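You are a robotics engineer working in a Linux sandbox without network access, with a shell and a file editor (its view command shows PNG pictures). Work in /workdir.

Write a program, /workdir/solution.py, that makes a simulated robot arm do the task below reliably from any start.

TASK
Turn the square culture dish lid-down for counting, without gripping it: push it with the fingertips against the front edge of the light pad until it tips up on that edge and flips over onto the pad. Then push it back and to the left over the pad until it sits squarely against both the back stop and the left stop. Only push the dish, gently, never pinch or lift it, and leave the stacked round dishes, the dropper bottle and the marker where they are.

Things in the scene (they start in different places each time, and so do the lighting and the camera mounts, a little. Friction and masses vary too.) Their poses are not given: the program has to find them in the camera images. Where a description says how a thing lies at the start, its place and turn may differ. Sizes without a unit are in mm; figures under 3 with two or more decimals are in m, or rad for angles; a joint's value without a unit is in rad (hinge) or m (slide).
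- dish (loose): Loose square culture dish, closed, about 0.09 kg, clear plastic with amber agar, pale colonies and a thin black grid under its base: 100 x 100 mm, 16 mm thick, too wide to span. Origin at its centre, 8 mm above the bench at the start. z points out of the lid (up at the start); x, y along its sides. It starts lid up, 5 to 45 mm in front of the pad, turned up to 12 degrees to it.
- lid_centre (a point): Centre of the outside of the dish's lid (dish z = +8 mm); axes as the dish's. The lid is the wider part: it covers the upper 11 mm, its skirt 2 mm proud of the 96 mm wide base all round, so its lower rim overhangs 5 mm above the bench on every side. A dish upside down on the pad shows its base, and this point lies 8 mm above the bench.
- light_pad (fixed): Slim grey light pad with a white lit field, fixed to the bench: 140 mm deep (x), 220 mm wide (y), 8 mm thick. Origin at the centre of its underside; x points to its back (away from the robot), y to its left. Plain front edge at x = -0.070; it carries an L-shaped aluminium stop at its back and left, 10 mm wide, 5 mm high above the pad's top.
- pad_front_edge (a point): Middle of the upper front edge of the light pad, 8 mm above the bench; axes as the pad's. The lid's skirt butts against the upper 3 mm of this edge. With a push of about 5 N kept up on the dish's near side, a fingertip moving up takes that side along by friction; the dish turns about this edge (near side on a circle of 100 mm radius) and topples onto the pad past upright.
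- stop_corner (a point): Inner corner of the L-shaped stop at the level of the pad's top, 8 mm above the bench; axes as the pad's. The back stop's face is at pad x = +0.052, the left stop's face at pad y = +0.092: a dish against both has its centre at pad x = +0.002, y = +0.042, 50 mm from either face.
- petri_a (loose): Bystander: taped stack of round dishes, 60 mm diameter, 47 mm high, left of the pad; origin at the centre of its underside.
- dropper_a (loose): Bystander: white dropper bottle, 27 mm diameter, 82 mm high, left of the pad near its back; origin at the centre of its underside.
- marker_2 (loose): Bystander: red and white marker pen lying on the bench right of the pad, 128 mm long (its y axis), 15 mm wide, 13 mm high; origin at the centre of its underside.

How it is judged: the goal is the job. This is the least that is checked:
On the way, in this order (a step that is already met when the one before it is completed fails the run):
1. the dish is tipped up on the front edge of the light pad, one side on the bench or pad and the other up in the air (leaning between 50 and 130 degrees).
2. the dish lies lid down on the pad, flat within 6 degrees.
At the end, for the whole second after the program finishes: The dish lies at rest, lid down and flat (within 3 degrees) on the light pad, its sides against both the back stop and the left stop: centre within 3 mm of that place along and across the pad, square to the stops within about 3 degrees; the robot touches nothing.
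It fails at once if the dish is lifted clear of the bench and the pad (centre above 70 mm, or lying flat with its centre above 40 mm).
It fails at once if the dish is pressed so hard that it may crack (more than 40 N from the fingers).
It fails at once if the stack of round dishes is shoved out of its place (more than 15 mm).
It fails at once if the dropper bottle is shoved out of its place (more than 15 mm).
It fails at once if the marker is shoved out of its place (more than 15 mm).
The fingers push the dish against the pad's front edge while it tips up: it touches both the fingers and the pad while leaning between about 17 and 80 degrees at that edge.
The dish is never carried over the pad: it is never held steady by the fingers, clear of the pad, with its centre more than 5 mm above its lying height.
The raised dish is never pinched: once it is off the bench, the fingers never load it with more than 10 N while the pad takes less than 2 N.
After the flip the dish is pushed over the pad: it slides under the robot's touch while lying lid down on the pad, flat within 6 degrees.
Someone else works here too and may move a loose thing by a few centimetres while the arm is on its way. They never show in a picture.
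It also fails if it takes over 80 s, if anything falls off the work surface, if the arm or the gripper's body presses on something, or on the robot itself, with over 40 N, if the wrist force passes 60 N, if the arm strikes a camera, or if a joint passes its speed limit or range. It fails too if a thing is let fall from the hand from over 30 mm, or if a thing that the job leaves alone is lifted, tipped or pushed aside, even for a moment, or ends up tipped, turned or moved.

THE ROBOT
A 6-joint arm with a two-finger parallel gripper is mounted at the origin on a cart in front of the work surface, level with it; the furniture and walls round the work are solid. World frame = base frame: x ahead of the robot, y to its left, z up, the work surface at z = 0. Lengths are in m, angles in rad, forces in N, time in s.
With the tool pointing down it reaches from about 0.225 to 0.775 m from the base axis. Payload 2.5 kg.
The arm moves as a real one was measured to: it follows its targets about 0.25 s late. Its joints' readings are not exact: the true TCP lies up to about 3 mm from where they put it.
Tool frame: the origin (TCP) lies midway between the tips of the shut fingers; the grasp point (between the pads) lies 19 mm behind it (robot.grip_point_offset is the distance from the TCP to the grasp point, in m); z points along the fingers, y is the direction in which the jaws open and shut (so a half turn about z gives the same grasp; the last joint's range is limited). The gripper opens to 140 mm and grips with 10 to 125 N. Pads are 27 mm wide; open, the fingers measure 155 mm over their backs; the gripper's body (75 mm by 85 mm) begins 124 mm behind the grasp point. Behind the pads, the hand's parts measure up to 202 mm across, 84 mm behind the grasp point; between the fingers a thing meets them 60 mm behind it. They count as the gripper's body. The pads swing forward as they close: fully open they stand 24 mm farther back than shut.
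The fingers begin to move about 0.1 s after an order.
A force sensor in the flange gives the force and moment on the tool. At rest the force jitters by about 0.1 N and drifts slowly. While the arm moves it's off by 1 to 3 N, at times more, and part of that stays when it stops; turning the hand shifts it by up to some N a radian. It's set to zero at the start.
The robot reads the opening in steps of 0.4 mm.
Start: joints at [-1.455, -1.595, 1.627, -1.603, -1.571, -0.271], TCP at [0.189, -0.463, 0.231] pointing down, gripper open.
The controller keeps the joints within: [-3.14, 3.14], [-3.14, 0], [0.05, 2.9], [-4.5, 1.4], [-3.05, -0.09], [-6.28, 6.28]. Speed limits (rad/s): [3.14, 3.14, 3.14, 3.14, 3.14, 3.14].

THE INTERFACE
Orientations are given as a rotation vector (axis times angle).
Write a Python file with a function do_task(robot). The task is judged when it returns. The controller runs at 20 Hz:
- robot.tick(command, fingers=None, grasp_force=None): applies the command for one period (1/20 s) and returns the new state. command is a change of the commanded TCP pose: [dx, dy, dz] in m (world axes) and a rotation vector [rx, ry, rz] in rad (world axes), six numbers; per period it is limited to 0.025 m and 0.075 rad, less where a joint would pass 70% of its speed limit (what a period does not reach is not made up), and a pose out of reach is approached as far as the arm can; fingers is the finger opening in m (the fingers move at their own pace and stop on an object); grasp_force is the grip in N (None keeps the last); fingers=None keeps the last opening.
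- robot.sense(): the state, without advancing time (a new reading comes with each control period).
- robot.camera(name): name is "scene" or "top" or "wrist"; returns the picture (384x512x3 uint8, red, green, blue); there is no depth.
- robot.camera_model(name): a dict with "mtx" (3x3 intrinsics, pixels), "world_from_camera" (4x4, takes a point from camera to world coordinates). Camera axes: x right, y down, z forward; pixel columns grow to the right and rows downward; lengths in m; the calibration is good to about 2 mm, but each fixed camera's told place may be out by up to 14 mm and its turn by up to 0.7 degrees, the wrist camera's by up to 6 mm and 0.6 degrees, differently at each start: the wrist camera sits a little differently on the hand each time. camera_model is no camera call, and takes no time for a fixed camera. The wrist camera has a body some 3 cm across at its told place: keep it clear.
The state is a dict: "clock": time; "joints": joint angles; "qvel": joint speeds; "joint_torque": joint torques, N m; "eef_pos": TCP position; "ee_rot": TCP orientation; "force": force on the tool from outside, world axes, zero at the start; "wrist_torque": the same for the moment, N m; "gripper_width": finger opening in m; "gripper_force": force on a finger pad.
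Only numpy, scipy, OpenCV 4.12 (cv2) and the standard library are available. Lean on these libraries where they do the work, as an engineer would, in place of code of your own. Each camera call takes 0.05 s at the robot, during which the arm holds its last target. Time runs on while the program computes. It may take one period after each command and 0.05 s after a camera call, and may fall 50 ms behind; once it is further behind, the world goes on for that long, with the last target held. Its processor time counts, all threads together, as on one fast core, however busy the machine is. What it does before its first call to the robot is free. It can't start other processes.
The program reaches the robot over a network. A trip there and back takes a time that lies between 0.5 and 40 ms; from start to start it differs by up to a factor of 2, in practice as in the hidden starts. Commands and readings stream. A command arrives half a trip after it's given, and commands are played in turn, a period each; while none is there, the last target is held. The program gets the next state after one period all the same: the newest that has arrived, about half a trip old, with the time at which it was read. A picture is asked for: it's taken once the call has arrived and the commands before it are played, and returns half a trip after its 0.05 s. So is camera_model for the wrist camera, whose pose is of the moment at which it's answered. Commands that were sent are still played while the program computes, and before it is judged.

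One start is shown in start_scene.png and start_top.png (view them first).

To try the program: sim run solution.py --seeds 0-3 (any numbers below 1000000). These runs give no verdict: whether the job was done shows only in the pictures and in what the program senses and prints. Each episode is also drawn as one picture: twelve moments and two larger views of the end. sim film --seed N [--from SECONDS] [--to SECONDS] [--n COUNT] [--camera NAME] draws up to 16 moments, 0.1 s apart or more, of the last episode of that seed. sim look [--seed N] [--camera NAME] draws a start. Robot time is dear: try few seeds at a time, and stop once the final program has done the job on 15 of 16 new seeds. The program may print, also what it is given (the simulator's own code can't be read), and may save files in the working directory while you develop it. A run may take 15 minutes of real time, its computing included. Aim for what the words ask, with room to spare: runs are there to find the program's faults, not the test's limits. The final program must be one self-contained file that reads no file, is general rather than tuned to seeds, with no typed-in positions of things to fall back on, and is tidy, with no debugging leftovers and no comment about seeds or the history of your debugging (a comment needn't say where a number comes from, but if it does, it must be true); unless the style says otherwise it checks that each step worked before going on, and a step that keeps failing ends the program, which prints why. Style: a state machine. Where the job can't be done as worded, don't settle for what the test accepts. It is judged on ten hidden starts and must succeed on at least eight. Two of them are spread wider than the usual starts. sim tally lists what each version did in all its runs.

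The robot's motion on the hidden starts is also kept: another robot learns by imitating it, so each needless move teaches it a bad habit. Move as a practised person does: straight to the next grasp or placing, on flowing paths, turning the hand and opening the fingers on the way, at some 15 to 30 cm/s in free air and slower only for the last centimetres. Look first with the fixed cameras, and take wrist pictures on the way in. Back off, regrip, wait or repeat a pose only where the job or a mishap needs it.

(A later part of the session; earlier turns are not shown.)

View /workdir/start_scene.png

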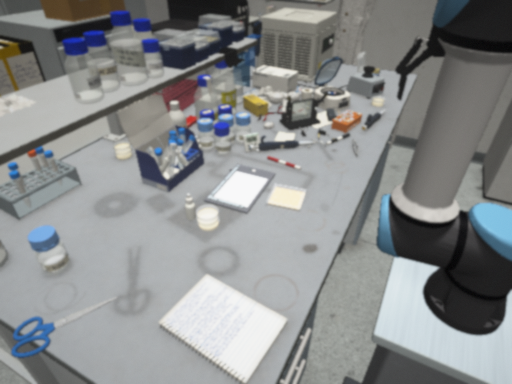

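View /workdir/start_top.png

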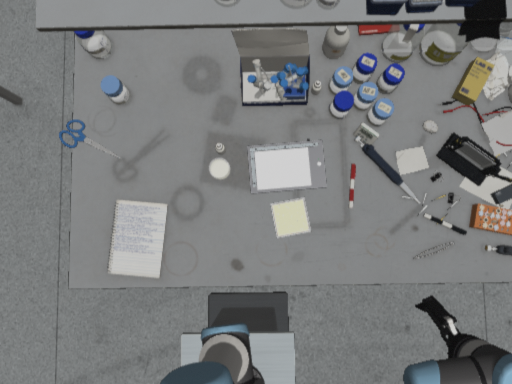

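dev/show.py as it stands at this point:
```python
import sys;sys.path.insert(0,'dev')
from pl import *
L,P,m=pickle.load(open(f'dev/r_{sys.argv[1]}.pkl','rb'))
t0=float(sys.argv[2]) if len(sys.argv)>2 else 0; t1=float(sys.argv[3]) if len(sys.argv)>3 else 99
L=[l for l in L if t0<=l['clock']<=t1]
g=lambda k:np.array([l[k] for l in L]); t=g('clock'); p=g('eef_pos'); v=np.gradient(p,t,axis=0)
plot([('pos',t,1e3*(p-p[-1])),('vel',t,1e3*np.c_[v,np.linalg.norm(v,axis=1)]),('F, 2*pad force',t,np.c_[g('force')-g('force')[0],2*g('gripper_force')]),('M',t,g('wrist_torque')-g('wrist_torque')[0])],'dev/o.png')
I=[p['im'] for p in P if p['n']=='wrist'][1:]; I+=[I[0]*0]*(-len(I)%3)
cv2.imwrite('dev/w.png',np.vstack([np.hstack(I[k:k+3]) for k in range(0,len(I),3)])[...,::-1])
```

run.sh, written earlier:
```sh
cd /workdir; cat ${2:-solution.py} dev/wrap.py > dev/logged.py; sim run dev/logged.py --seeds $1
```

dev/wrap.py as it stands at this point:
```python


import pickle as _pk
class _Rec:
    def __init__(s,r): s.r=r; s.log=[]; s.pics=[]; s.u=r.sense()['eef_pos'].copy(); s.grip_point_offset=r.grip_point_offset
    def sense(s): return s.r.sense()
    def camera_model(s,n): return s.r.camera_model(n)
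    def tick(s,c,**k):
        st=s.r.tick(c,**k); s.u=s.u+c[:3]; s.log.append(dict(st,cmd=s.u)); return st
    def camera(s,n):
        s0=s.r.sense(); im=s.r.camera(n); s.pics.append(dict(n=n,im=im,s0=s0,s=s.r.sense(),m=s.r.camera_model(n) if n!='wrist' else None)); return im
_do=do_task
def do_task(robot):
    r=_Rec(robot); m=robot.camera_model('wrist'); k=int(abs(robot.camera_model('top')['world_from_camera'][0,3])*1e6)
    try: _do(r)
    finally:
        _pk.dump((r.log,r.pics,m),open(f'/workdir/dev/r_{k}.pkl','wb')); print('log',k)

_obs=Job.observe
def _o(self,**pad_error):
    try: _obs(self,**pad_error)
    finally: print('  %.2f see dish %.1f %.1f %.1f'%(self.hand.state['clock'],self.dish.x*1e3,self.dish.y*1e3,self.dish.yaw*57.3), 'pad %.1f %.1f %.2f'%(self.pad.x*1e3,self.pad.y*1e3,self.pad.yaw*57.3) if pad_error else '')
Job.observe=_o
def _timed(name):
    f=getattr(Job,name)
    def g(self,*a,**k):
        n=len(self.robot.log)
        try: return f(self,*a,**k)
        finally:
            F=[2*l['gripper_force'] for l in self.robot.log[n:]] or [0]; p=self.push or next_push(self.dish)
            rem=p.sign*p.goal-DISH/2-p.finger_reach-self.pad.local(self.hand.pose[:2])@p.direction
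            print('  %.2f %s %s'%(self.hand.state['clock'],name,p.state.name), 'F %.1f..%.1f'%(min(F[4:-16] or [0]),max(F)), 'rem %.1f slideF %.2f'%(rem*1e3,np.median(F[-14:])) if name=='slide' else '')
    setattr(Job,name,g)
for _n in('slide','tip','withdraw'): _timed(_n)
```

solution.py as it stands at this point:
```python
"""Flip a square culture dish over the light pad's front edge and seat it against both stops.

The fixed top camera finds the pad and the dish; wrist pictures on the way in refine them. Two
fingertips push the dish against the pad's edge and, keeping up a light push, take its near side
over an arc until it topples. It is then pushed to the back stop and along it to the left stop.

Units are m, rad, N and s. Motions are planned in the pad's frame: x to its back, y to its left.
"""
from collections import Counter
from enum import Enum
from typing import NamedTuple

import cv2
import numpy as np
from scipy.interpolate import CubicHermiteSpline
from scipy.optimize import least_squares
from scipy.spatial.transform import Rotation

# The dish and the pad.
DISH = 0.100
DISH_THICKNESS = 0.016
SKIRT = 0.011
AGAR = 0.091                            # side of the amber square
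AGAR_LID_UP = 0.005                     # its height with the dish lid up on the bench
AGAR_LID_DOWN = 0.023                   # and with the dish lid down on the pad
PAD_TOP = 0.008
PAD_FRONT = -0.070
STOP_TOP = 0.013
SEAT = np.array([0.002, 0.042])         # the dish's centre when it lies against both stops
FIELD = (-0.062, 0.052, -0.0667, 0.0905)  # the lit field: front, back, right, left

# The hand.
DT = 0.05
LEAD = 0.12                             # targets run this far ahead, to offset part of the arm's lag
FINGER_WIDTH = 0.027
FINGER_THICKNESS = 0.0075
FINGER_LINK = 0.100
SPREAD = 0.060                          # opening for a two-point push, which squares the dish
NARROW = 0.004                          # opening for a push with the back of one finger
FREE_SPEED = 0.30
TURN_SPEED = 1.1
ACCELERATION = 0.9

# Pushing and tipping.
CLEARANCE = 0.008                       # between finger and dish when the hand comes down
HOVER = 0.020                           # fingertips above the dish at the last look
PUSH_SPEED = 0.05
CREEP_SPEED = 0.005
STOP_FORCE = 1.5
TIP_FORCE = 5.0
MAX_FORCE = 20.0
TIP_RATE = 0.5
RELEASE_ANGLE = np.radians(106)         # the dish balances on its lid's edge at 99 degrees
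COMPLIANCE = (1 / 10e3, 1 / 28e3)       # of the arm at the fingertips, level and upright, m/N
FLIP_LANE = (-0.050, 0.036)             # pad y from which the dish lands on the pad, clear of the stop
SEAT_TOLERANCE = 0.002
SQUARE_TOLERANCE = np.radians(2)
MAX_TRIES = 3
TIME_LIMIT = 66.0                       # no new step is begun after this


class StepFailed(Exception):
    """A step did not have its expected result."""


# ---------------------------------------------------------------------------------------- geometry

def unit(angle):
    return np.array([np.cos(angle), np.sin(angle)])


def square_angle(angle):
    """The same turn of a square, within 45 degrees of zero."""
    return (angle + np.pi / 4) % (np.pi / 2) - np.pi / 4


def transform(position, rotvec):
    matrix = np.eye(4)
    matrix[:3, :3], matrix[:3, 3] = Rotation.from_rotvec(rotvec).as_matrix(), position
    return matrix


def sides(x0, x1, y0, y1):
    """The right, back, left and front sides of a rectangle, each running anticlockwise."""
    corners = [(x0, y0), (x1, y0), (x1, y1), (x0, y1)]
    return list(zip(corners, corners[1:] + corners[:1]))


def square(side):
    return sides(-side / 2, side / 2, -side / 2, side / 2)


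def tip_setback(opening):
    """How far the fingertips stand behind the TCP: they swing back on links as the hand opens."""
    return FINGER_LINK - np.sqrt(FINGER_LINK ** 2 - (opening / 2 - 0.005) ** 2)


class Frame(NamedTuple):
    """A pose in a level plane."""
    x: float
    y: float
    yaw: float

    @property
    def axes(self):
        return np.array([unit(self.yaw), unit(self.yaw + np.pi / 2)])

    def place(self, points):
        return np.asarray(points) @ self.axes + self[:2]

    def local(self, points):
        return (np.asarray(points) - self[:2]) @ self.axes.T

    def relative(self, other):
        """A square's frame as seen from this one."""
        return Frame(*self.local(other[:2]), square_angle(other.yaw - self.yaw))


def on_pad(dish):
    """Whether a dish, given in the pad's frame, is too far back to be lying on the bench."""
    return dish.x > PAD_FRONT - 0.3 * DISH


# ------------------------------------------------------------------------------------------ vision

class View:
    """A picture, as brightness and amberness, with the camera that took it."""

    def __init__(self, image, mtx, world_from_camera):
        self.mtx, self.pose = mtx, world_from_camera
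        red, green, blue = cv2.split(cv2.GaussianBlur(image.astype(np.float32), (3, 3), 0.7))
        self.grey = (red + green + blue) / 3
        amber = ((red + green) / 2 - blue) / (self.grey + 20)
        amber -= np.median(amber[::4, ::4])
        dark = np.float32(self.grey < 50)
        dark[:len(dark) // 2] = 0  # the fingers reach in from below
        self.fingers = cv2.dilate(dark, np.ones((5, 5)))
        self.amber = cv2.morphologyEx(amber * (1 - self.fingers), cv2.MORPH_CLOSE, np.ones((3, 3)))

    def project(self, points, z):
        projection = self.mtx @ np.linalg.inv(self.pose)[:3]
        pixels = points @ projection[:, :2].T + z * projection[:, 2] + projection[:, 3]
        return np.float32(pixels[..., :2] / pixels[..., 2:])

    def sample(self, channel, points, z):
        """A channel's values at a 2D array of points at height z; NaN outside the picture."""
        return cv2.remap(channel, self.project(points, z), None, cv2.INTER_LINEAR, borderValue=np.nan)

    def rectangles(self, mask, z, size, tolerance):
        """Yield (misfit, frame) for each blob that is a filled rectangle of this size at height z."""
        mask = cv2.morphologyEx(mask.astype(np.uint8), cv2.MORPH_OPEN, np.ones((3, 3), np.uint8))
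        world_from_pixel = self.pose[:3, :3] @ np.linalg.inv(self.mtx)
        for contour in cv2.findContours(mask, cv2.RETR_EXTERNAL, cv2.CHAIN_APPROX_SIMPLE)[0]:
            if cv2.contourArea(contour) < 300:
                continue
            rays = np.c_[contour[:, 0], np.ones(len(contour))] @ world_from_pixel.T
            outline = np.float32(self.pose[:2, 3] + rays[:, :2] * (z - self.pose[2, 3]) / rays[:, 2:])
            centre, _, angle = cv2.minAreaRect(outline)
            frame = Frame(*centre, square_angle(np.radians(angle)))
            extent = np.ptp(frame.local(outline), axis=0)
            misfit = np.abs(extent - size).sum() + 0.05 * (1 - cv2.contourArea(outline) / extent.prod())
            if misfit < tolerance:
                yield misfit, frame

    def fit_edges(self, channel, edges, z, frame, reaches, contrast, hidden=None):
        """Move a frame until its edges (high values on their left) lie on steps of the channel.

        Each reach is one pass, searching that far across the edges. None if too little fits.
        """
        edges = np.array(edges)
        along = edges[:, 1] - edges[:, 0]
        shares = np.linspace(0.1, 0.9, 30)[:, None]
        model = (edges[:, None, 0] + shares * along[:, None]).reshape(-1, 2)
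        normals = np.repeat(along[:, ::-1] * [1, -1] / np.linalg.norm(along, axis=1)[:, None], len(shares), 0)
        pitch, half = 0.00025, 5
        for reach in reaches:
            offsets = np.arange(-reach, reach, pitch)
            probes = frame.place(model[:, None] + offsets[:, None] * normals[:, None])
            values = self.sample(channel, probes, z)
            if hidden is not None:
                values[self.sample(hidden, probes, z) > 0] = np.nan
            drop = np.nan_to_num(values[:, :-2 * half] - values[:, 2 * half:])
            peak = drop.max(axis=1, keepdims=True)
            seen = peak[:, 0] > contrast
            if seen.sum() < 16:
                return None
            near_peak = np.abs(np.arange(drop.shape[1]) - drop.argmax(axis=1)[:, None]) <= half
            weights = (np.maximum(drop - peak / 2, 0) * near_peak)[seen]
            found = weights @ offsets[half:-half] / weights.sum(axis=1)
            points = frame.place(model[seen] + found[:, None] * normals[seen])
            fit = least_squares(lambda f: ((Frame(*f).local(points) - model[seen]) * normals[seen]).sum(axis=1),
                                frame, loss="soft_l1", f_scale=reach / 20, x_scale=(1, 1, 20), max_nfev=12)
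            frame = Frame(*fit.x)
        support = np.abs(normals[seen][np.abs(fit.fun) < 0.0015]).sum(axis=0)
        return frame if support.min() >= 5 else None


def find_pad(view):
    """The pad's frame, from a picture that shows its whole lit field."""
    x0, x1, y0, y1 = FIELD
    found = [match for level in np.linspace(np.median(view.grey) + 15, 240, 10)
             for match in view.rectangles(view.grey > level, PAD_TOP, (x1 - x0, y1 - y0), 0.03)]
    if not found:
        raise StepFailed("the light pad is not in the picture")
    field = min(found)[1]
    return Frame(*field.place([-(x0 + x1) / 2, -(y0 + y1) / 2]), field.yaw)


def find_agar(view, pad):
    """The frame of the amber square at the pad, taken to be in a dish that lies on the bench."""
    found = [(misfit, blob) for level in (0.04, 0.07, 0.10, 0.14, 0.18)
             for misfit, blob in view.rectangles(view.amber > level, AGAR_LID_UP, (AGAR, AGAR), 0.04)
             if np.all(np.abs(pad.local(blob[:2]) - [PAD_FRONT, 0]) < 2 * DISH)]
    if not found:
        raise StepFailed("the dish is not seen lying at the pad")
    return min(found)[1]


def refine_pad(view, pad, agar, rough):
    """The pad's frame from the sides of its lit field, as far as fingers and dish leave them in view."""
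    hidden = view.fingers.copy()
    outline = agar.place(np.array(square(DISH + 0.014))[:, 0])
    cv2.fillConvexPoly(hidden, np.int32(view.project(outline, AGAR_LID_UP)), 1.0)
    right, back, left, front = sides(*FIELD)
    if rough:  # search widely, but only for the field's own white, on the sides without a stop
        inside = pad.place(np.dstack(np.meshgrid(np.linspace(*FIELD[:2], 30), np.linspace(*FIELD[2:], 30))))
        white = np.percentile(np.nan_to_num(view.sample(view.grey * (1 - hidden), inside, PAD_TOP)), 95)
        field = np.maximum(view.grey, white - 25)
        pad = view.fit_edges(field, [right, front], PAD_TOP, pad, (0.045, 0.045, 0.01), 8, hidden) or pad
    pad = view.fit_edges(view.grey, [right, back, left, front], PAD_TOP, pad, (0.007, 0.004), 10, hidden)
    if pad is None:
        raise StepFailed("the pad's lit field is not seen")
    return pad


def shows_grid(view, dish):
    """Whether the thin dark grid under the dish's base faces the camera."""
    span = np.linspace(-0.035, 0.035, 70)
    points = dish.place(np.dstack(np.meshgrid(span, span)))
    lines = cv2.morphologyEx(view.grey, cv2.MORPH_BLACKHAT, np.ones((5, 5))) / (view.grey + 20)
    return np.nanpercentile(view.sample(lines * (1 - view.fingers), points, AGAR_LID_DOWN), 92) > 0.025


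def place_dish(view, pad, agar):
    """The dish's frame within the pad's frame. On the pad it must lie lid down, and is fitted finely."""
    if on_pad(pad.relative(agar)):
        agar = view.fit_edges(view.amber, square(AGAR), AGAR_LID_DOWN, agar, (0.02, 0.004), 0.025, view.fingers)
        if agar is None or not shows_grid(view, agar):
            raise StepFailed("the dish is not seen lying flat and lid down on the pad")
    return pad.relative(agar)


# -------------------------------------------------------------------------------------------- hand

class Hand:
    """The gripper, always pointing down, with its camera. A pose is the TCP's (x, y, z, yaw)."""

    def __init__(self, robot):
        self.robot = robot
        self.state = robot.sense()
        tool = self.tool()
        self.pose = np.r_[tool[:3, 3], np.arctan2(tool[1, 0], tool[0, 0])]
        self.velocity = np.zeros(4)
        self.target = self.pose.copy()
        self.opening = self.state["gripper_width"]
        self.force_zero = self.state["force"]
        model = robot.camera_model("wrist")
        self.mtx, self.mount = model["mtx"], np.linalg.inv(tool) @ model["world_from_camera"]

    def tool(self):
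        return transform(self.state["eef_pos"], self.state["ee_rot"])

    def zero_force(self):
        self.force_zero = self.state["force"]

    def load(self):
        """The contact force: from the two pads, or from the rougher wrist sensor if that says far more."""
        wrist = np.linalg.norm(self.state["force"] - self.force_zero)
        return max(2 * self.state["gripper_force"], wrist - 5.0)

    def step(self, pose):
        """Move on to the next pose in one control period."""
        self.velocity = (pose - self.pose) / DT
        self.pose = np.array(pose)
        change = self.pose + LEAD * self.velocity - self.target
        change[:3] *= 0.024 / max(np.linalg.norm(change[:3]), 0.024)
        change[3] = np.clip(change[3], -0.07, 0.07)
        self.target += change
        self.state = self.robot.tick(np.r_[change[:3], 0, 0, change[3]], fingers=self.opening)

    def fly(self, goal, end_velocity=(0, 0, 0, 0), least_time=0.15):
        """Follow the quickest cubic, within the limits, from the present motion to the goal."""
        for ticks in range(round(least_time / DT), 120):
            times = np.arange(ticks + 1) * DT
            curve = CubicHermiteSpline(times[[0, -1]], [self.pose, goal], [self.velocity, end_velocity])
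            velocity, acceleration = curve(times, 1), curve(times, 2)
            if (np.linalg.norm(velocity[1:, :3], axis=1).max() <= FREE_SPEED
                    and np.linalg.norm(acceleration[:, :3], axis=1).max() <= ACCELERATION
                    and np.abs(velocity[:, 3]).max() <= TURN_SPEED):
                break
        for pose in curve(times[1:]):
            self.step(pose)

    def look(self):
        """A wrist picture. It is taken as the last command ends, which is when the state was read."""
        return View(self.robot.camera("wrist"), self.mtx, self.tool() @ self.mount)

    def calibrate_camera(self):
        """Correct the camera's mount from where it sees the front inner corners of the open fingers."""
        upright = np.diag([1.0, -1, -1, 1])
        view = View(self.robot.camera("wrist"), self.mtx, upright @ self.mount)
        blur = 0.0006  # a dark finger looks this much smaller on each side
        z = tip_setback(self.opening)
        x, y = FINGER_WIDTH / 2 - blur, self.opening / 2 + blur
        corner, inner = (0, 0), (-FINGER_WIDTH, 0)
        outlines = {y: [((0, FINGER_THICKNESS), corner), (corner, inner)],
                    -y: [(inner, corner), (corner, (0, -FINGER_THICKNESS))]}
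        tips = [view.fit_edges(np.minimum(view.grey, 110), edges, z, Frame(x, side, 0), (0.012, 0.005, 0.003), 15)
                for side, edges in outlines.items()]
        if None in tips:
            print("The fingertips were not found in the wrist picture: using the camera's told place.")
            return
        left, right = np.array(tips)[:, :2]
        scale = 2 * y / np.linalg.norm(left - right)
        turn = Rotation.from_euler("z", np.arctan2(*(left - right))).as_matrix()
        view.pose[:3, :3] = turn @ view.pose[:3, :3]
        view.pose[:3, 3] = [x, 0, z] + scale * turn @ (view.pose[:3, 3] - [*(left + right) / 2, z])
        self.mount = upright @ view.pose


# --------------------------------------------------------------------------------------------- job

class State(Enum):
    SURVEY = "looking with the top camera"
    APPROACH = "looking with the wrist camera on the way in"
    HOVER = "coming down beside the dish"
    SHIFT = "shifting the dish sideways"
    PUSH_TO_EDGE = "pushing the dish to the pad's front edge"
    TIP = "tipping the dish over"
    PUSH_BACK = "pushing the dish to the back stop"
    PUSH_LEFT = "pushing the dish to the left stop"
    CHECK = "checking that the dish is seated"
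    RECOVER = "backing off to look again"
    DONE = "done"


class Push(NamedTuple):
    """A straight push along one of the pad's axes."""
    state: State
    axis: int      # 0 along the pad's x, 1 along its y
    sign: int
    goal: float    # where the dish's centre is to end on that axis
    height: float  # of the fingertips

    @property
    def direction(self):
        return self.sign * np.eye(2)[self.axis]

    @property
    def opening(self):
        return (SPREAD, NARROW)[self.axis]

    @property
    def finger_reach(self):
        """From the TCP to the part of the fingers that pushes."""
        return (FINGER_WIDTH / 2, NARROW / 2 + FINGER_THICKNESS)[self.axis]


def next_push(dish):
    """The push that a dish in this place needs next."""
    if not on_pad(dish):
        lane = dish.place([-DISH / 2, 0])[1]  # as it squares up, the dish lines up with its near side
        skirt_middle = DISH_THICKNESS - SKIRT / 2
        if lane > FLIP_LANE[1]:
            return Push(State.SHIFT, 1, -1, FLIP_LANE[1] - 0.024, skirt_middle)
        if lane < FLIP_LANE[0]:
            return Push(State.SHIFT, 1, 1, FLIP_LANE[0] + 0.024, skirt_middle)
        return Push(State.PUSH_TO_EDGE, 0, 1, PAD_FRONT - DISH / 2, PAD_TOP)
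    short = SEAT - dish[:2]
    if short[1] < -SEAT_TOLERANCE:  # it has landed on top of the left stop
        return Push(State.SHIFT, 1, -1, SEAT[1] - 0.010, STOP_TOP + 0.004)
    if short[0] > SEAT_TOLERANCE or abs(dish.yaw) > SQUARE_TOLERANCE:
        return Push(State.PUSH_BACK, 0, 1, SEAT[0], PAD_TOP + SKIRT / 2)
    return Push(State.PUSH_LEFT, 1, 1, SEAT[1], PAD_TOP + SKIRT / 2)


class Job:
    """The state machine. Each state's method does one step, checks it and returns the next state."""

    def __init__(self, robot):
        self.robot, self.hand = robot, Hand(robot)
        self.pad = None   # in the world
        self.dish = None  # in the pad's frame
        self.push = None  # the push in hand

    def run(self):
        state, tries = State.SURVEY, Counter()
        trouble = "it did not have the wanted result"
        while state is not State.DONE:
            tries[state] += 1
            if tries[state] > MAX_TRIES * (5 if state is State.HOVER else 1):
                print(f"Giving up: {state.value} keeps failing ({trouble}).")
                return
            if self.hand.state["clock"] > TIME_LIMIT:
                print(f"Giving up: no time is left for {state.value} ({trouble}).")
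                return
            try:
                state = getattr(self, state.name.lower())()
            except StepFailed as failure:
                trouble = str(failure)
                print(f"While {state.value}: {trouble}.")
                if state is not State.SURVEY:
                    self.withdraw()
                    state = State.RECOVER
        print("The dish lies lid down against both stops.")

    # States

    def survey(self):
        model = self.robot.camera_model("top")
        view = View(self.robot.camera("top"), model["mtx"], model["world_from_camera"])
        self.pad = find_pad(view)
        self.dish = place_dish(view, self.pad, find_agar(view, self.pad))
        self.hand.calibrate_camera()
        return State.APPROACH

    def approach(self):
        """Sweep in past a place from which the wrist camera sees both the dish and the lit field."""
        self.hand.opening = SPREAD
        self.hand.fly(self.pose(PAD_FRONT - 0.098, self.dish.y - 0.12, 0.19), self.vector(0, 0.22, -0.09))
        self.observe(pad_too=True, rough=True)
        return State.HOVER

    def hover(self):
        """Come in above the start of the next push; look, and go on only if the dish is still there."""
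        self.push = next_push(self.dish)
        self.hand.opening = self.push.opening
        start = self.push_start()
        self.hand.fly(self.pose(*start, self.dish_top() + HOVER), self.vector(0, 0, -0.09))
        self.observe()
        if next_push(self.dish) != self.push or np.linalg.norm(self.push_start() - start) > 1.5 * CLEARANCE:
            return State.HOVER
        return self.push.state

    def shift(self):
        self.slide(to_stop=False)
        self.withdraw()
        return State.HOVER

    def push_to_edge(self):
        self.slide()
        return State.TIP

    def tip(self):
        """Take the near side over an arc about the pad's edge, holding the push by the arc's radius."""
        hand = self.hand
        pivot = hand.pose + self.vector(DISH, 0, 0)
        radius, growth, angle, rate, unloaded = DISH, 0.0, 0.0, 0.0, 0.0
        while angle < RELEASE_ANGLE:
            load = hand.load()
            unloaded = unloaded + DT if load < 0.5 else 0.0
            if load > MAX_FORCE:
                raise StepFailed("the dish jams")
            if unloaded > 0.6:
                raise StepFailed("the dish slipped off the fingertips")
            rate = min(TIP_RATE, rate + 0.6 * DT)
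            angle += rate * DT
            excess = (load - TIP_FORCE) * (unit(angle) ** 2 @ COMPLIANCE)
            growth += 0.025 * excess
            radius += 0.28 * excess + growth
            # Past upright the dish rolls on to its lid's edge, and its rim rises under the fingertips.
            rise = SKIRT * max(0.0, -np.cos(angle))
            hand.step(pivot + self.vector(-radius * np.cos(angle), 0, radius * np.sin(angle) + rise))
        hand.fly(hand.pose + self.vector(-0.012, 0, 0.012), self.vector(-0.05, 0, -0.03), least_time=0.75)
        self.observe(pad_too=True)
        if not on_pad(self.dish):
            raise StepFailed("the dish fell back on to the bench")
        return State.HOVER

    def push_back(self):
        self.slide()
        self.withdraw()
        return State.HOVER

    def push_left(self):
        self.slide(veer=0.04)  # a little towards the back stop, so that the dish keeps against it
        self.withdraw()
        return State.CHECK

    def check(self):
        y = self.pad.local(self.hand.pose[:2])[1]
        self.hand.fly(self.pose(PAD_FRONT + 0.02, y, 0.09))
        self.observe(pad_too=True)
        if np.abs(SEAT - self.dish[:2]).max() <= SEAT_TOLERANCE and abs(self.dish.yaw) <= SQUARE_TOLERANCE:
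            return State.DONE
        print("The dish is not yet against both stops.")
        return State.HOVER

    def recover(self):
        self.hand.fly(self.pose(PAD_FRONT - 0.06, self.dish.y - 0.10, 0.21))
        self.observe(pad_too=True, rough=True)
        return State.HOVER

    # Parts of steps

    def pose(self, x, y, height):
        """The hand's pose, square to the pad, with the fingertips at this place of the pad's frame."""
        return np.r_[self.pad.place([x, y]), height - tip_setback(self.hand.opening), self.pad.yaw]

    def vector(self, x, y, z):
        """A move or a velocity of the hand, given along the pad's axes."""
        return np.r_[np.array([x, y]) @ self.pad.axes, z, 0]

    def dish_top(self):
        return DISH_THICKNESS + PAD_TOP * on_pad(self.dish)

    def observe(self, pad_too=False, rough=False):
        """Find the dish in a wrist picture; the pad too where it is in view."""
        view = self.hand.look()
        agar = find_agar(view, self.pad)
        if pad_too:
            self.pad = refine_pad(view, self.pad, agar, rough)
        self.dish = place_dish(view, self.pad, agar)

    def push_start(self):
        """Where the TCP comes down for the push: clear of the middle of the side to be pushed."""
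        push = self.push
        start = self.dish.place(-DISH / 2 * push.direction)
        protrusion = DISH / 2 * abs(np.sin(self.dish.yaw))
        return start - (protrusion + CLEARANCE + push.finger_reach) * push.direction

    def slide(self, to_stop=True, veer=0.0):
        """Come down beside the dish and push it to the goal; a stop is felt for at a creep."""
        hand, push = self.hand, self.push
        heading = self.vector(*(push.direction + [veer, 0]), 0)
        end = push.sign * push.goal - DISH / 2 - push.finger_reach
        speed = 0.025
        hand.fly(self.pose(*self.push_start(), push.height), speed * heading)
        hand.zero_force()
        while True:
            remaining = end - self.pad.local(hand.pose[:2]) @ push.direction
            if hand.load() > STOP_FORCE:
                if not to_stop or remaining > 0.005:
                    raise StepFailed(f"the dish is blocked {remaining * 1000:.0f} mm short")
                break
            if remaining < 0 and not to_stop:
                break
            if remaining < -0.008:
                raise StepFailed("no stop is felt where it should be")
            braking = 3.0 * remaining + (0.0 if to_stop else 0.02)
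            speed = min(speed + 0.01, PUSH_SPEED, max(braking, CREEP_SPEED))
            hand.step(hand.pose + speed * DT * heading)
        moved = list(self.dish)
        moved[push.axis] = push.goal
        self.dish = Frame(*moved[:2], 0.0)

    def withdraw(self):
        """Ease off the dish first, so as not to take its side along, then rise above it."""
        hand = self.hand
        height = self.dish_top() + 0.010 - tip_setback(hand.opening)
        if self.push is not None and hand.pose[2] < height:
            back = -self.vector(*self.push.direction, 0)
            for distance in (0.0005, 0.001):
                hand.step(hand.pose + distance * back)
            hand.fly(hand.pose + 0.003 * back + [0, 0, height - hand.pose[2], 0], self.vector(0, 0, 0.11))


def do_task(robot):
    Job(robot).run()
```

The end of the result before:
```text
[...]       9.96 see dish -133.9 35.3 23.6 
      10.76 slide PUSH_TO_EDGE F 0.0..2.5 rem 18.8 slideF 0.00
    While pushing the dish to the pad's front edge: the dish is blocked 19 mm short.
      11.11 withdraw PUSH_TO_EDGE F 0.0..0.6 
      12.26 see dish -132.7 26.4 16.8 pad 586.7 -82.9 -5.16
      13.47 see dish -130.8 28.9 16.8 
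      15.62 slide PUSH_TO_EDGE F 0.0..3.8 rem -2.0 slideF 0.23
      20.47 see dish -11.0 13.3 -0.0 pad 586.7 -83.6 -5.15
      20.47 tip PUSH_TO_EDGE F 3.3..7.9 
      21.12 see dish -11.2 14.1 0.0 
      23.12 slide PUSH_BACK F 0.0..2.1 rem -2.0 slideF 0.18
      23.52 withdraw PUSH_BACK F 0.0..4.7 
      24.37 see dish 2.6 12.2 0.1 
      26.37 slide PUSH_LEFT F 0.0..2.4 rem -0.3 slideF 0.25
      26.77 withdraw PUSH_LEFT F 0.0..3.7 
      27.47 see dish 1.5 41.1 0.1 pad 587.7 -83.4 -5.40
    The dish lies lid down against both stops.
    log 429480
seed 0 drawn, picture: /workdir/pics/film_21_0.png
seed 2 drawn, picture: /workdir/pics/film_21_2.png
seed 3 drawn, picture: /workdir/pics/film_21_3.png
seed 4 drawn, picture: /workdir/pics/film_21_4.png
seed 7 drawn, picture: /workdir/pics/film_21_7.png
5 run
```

```bash
cd /workdir; python3 dev/show.py 440886 9.5 11.5; python3 - <<'E'
import pickle,numpy as np
np.set_printoptions(precision=1,suppress=True,linewidth=200)
L=pickle.load(open('dev/r_440886.pkl','rb'))[0]
for l in L:
    if 10.7<l['clock']<11.2 or 14.1<l['clock']<14.6: print(round(l['clock'],2),l['eef_pos']*1e3,l['force'],round(2*l['gripper_force'],1))
L=pickle.load(open('dev/r_429480.pkl','rb'))[0]
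for l in L:
    if 10.4<l['clock']<11.0: print(round(l['clock'],2),l['eef_pos']*1e3,l['force'],round(2*l['gripper_force'],1))
E
```

View /workdir/dev/w.png

```text
10.71 [508.3 206.2  25.6] [-5.5 -2.2  1.2] 0.0
10.76 [508.7 206.1  21.4] [-6.8 -2.2  1.1] 0.0
10.81 [509.1 205.9  17.5] [-6.3 -2.4  0.1] 0.0
10.86 [509.4 205.4  14.3] [-6.2 -1.7 -0.3] 0.0
10.91 [509.6 204.6  11.8] [-4.7 -1.7 -0.6] 0.5
10.96 [509.8 204.2  11.4] [-20.1   5.1  33.4] 34.0
11.01 [509.7 203.8  11.4] [-16.4  14.3  26.4] 26.9
11.06 [509.7 202.7  11.4] [-12.3  11.8  22.5] 22.6
11.11 [509.8 202.5  11.5] [-11.4  13.9  18.3] 18.7
11.16 [509.7 202.7  11.5] [-10.7  11.2  14. ] 14.6
14.11 [508.5 205.6  29.6] [-5.8 -1.3  1. ] 0.0
14.16 [508.8 205.9  25.5] [-5.9 -0.5  0.2] 0.0
14.21 [509.  205.9  21.4] [-5.3 -1.4  0.1] 0.0
14.26 [509.3 205.7  17.5] [-5.8 -1.6 -0.9] 0.0
14.31 [509.5 205.3  14.2] [-6.  -0.9 -0. ] 0.0
14.36 [509.6 204.6  11.8] [-5.8 -1.9  0.2] 1.6
14.41 [509.8 204.3  11.4] [-19.5   4.2  33.6] 33.4
14.46 [509.8 204.   11.4] [-17.5   8.8  28.7] 28.8
14.51 [509.8 204.1  11.4] [-16.9   8.2  27. ] 26.7
14.56 [509.7 204.3  11.5] [-16.    4.8  21.8] 21.8
10.41 [365.9 -48.    6.5] [-2.8  1.   0.1] 0.0
10.46 [366.9 -47.9   4.9] [-1.9  1.6 -0.2] 0.0
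10.51 [368.4 -48.    4.4] [-2.6  1.2  0.1] 0.0
10.56 [370.4 -48.2   4.3] [-2.5  1.3  0.9] 0.0
10.61 [372.8 -48.4   4.4] [-2.1  0.8  0.9] 0.0
10.66 [375.2 -48.7   4.5] [-2.3  1.6  0.9] 0.0
10.71 [377.7 -48.9   4.6] [-3.3  1.4  0.5] 0.0
10.76 [380.1 -49.1   4.7] [-6.1  2.4  0.8] 2.5
10.81 [382.6 -49.3   4.7] [-3.8  1.6  0.3] 0.6
10.86 [384.7 -49.5   4.8] [-1.8  1.3  0.8] 0.2
10.91 [385.4 -49.6   4.8] [-1.8  1.5  0.3] 0.3
10.96 [385.  -49.6   4.9] [-1.5  1.5 -0.6] 0.0
```

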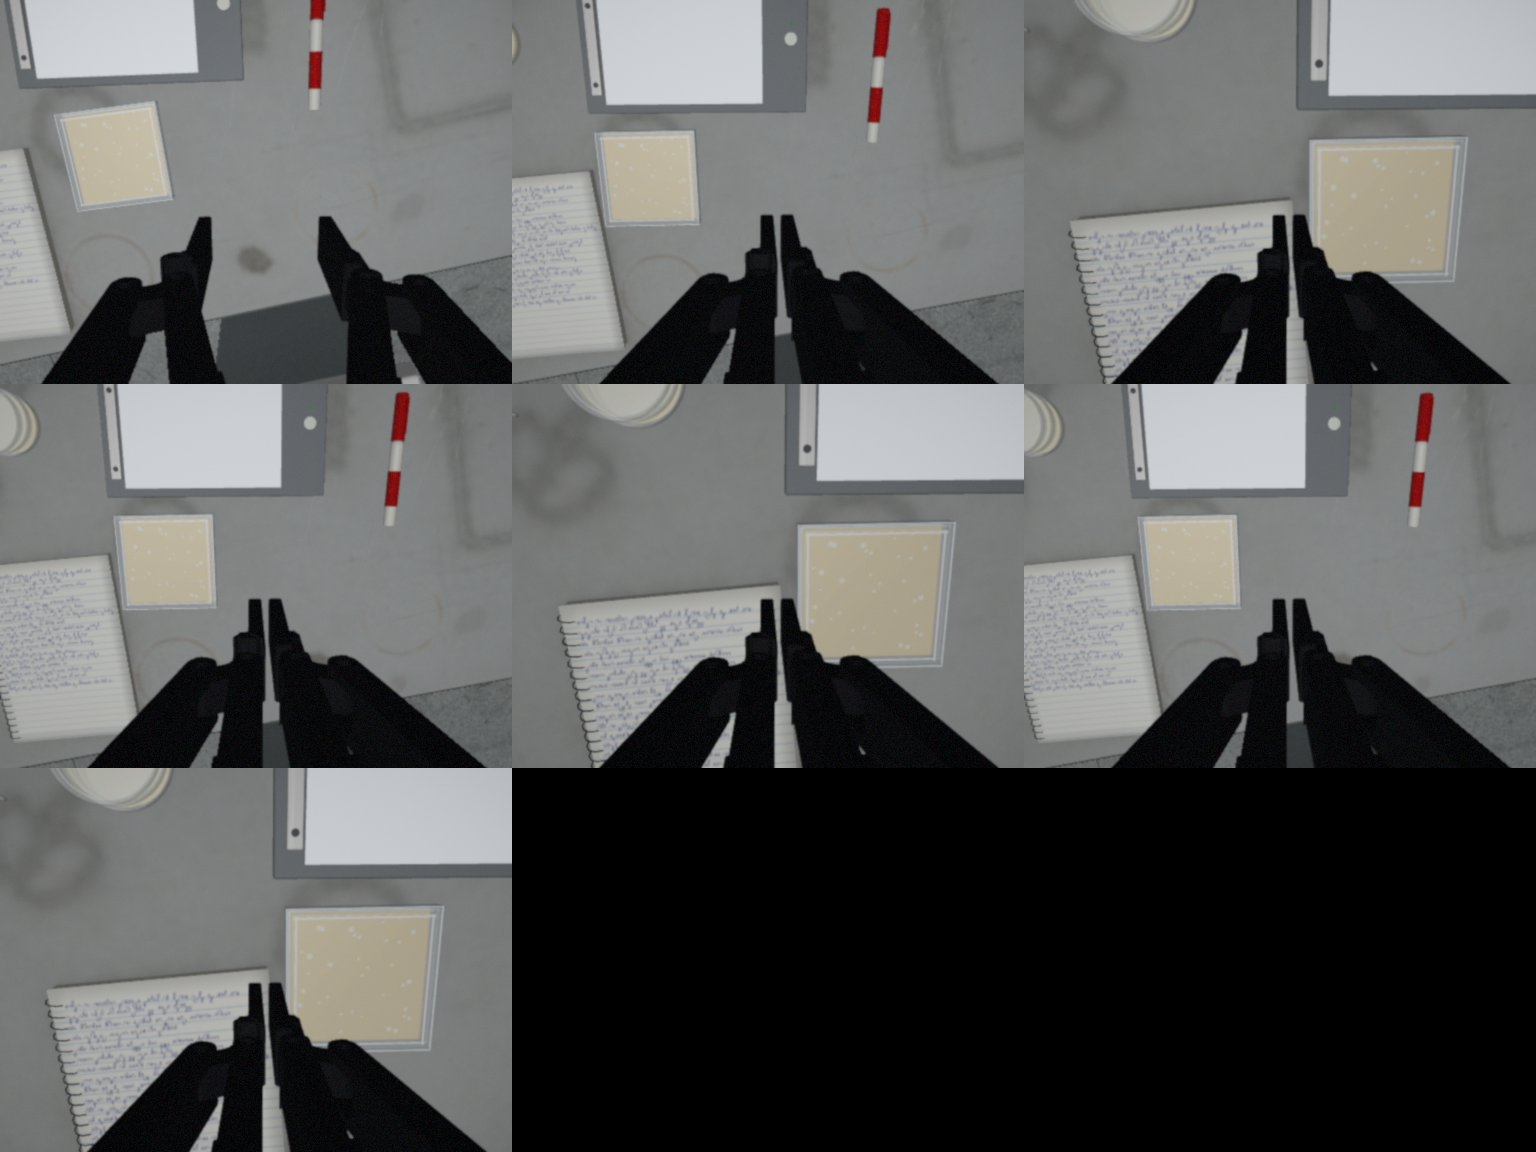

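```bash
cd /workdir; python3 - <<'E'
s=open('solution.py').read()
def rep(a,b):
    global s
    assert s.count(a)==1,a
    s=s.replace(a,b)
i=s.index('        lane = dish.place('); j=s.index('        return Push(State.PUSH_TO_EDGE')
s=s[:i]+s[j:]
rep('''    SHIFT = "shifting the dish sideways"
    PUSH_TO_EDGE = "pushing the dish to the pad's front edge"
    TIP = "tipping the dish over"
''','''    PUSH_TO_EDGE = "pushing the dish to the pad's front edge"
    LINE_UP = "sliding the dish along the edge to where it can land"
    TIP = "tipping the dish over"
    PUSH_OFF_STOP = "pushing the dish off the left stop"
''')
rep("Push(State.SHIFT, 1, -1, SEAT[1] - 0.010","Push(State.PUSH_OFF_STOP, 1, -1, SEAT[1] - 0.010")
rep('''    def shift(self):
        self.slide(to_stop=False)
        self.withdraw()
        return State.HOVER

    def push_to_edge(self):
        self.slide()
        return State.TIP
''','''    def push_to_edge(self):
        self.slide()
        return State.TIP if FLIP_LANE[0] <= self.dish.y <= FLIP_LANE[1] else State.LINE_UP

    def line_up(self):
        """Take the dish sideways by the fingertips' friction, which is greater than the edge's."""
        hand = self.hand
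        shift = np.clip(self.dish.y, FLIP_LANE[0] + 0.008, FLIP_LANE[1] - 0.008) - self.dish.y
        start, press = hand.pose, Press(hand)
        for phase in np.linspace(0, np.pi, round((0.5 + abs(shift) / 0.03) / DT)):
            hand.step(start + self.vector(-press.give(0.0), shift * (1 - np.cos(phase)) / 2, 0))
        self.observe()
        if not FLIP_LANE[0] <= self.dish.y <= FLIP_LANE[1]:
            raise StepFailed("the dish did not come along")
        return State.TIP
''')
i=s.index('        radius, growth, angle'); j=s.index('            # Past upright')
s=s[:i]+'''        press, angle, rate = Press(hand), 0.0, 0.0
        while angle < RELEASE_ANGLE:
            rate = min(TIP_RATE, rate + 0.6 * DT)
            angle += rate * DT
            radius = DISH + press.give(angle)
'''+s[j:]
rep('''    def push_back(self):
''','''    def push_off_stop(self):
        self.slide(to_stop=False)
        self.withdraw()
        return State.HOVER

    def push_back(self):
''')
rep('''# --------------------------------------------------------------------------------------------- job
''','''class Press:
    """Keeps up the fingers' push on the dish by giving way along the line of the push (PI control)."""

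    def __init__(self, hand):
        self.hand = hand
        self.offset = self.drift = self.unloaded_time = 0.0

    def give(self, slope):
        """How far to stand back in this period, for a push that points down by this angle."""
        load = self.hand.load()
        self.unloaded_time = self.unloaded_time + DT if load < 0.5 else 0.0
        if load > MAX_FORCE:
            raise StepFailed("the dish jams")
        if self.unloaded_time > 0.6:
            raise StepFailed("the dish slipped off the fingertips")
        excess = (load - PRESS_FORCE) * (unit(slope) ** 2 @ COMPLIANCE)
        self.drift += 0.025 * excess
        self.offset += 0.28 * excess + self.drift
        return self.offset


# --------------------------------------------------------------------------------------------- job
''')
rep("TIP_FORCE = 5.0","PRESS_FORCE = 5.0")
rep("SPREAD = 0.060 ","SPREAD = 0.056 ")
i=s.index('        speed = 0.025\n'); j=s.index('    def withdraw')
s=s[:i]+'''        squaring = 0.010 + DISH * abs(np.sin(self.dish.yaw))  # from here on a corner may meet the stop
        speed = PUSH_SPEED / 2
        hand.fly(self.pose(*self.push_start(), push.height), speed * heading)
        hand.zero_force()
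        while True:
            place = self.pad.local(hand.pose[:2])
            remaining = end - place @ push.direction
            if hand.load() > (STOP_FORCE if remaining < 0.003 else PRESS_FORCE):
                if remaining > STOP_RANGE:
                    raise StepFailed(f"the dish is blocked {remaining * 1000:.0f} mm short")
                break
            if remaining < 0 and not to_stop:
                break
            if remaining < -STOP_RANGE:
                raise StepFailed("no stop is felt where it should be")
            limit = PUSH_SPEED if remaining > squaring else PUSH_SPEED / 2
            speed = min(speed + 0.01, limit, max(3.0 * remaining, CREEP_SPEED))
            hand.step(hand.pose + speed * DT * heading)
        place[push.axis] = push.goal  # across the push, the dish has lined up with the hand
        self.dish = Frame(*place, 0.0)

'''+s[j:]
rep("STOP_FORCE = 1.5\n","STOP_FORCE = 1.5\nSTOP_RANGE = 0.008                      # a stop is felt within this of where it was seen\n")
open('solution.py','w').write(s)
E
sed -i 's/State.SHIFT/State.PUSH_OFF_STOP/' dev/prelude.py; sed -i "s/'slide','tip','withdraw'/'slide','tip','line_up'/" dev/wrap.py
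(cat solution.py; echo "CASES={434293:(1,1,0,.05),429480:(0,1,-.04,.04),440886:(1,1,0,.032),438373:(1,-1,0,.07)}"; cat dev/prelude.py) > dev/hard.py; sh dev/run.sh 0,3,4,7 dev/hard.py
(cat solution.py; echo "FLIP_LANE=(.042,.08)") > dev/hard.py;  sh dev/run.sh 2 dev/hard.py
```

```text
seed 0: ran (26.07 s)
  peaks (forces smoothed over 0.04 s; joint_speed as a share of its limit): {'wrist_N': 9.14, 'joint_speed': 0.23}
  printed:
      2.51 see dish -141.3 22.1 5.3 pad 621.7 62.1 -10.28
      --- prelude over
      9.06 see dish -138.1 52.3 0.8 pad 622.3 61.4 -10.32
      10.36 see dish -137.0 52.1 0.6 
      12.21 slide PUSH_TO_EDGE F 0.0..1.5 rem -1.0 slideF 0.15
      13.51 see dish -120.7 28.4 0.0 
      13.51 line_up PUSH_TO_EDGE F 4.9..6.9 
      18.41 see dish -11.1 29.8 -0.2 pad 621.7 60.1 -10.21
      18.41 tip PUSH_TO_EDGE F 3.2..6.5 
      19.06 see dish -11.3 29.7 -0.2 
      20.97 slide PUSH_BACK F 0.0..2.7 rem -1.4 slideF 0.17
      22.22 see dish 2.4 28.3 -0.0 
      23.67 slide PUSH_LEFT F 0.0..2.6 rem 0.8 slideF 0.15
      24.72 see dish 1.6 41.5 0.1 pad 622.0 59.7 -10.40
    The dish lies lid down against both stops.
    log 440886
seed 3: ran (30.42 s)
  peaks (forces smoothed over 0.04 s; joint_speed as a share of its limit): {'wrist_N': 9.82, 'joint_speed': 0.24}
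  printed:
      1.91 see dish -163.1 2.8 -7.8 pad 634.5 -70.6 2.66
      --- prelude over
      11.81 see dish -155.7 -62.9 -0.3 pad 635.6 -71.2 2.63
      13.01 see dish -155.6 -62.2 -0.2 
      15.06 slide PUSH_TO_EDGE F 0.0..3.4 rem -0.2 slideF 0.32
      16.21 see dish -121.2 -43.5 -0.3 
      16.21 line_up PUSH_TO_EDGE F 5.4..7.7 
      21.11 see dish -9.9 -41.3 0.1 pad 634.8 -72.3 2.50
      21.11 tip PUSH_TO_EDGE F 3.5..6.1 
      21.76 see dish -10.1 -41.0 0.1 
      23.66 slide PUSH_BACK F 0.0..2.7 rem -1.5 slideF 0.20
      24.91 see dish 2.3 -42.6 -0.2 
      27.97 slide PUSH_LEFT F 0.0..2.4 rem -0.0 slideF 0.36
      29.07 see dish 1.5 41.3 0.1 pad 636.5 -72.0 2.46
    The dish lies lid down against both stops.
    log 438373
seed 4: ran (28.17 s)
  peaks (forces smoothed over 0.04 s; joint_speed as a share of its limit): {'wrist_N': 10.54, 'joint_speed': 0.2}
  printed:
      2.16 see dish -147.2 0.8 -7.5 pad 664.6 -21.7 -8.54
      --- prelude over
      10.26 see dish -151.7 47.9 -4.0 pad 665.6 -22.7 -8.54
      11.61 see dish -149.3 49.9 -4.1 
      14.16 slide PUSH_TO_EDGE F 0.0..2.3 rem -2.4 slideF 0.46
      15.51 see dish -119.4 28.9 0.0 
      15.51 line_up PUSH_TO_EDGE F 4.5..7.7 
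      20.41 see dish -10.7 28.7 -0.0 pad 666.0 -23.7 -8.51
      20.41 tip PUSH_TO_EDGE F 2.6..6.9 
      21.06 see dish -10.9 29.1 -0.0 
      22.96 slide PUSH_BACK F 0.0..1.9 rem -1.5 slideF 0.28
      24.21 see dish 2.3 27.5 0.0 
      25.77 slide PUSH_LEFT F 0.0..1.6 rem 0.5 slideF 0.34
      26.82 see dish 1.4 41.2 0.1 pad 666.6 -23.9 -8.65
    The dish lies lid down against both stops.
    log 434293
seed 7: ran (26.07 s)
  peaks (forces smoothed over 0.04 s; joint_speed as a share of its limit): {'wrist_N': 8.43, 'joint_speed': 0.23}
  printed:
      1.81 see dish -156.4 20.8 7.2 pad 585.1 -82.5 -5.15
      --- prelude over
      8.76 see dish -136.3 32.6 23.8 pad 586.4 -82.9 -5.13
      10.01 see dish -133.8 35.3 23.7 
      12.86 slide PUSH_TO_EDGE F 0.0..2.8 rem -2.2 slideF 0.23
      17.71 see dish -11.0 12.3 -0.0 pad 586.7 -83.6 -5.12
      17.71 tip PUSH_TO_EDGE F 3.6..6.9 
      18.37 see dish -11.1 13.0 -0.0 
      20.37 slide PUSH_BACK F 0.0..2.5 rem -2.0 slideF 0.18
      21.62 see dish 2.6 11.2 0.1 
      23.62 slide PUSH_LEFT F 0.0..1.9 rem -0.2 slideF 0.25
      24.72 see dish 1.5 41.1 0.2 pad 587.7 -83.4 -5.38
    The dish lies lid down against both stops.
    log 429480
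seed 0 drawn, picture: /workdir/pics/film_25_0.png
seed 3 drawn, picture: /workdir/pics/film_25_3.png
seed 4 drawn, picture: /workdir/pics/film_25_4.png
seed 7 drawn, picture: /workdir/pics/film_25_7.png
4 run
seed 2: ran (23.07 s)
  peaks (forces smoothed over 0.04 s; joint_speed as a share of its limit): {'wrist_N': 11.34, 'joint_speed': 0.21}
  printed:
      2.21 see dish -147.6 14.4 -10.1 pad 625.5 -8.3 -8.21
      3.16 see dish -145.9 16.1 -10.2 
      5.86 slide PUSH_TO_EDGE F 0.0..2.9 rem -2.2 slideF 0.25
      7.21 see dish -119.0 49.7 0.0 
      7.21 line_up PUSH_TO_EDGE F 2.9..8.3 
      12.11 see dish -7.5 52.1 2.5 pad 627.1 -10.2 -8.16
      12.11 tip PUSH_TO_EDGE F 2.8..6.7 
      13.06 see dish -5.9 51.7 2.4 
      14.86 slide PUSH_OFF_STOP F 0.0..0.3 rem -0.1 slideF 0.20
      16.06 see dish -9.1 33.5 0.1 
      17.77 slide PUSH_BACK F 0.0..2.8 rem -0.7 slideF 0.21
      19.02 see dish 1.9 31.2 0.0 
      20.67 slide PUSH_LEFT F 0.0..2.6 rem -0.4 slideF 0.25
      21.72 see dish 1.3 41.6 0.2 pad 626.6 -10.2 -8.48
    The dish lies lid down against both stops.
    log 424053
seed 2 drawn, picture: /workdir/pics/film_26_2.png
1 run
```

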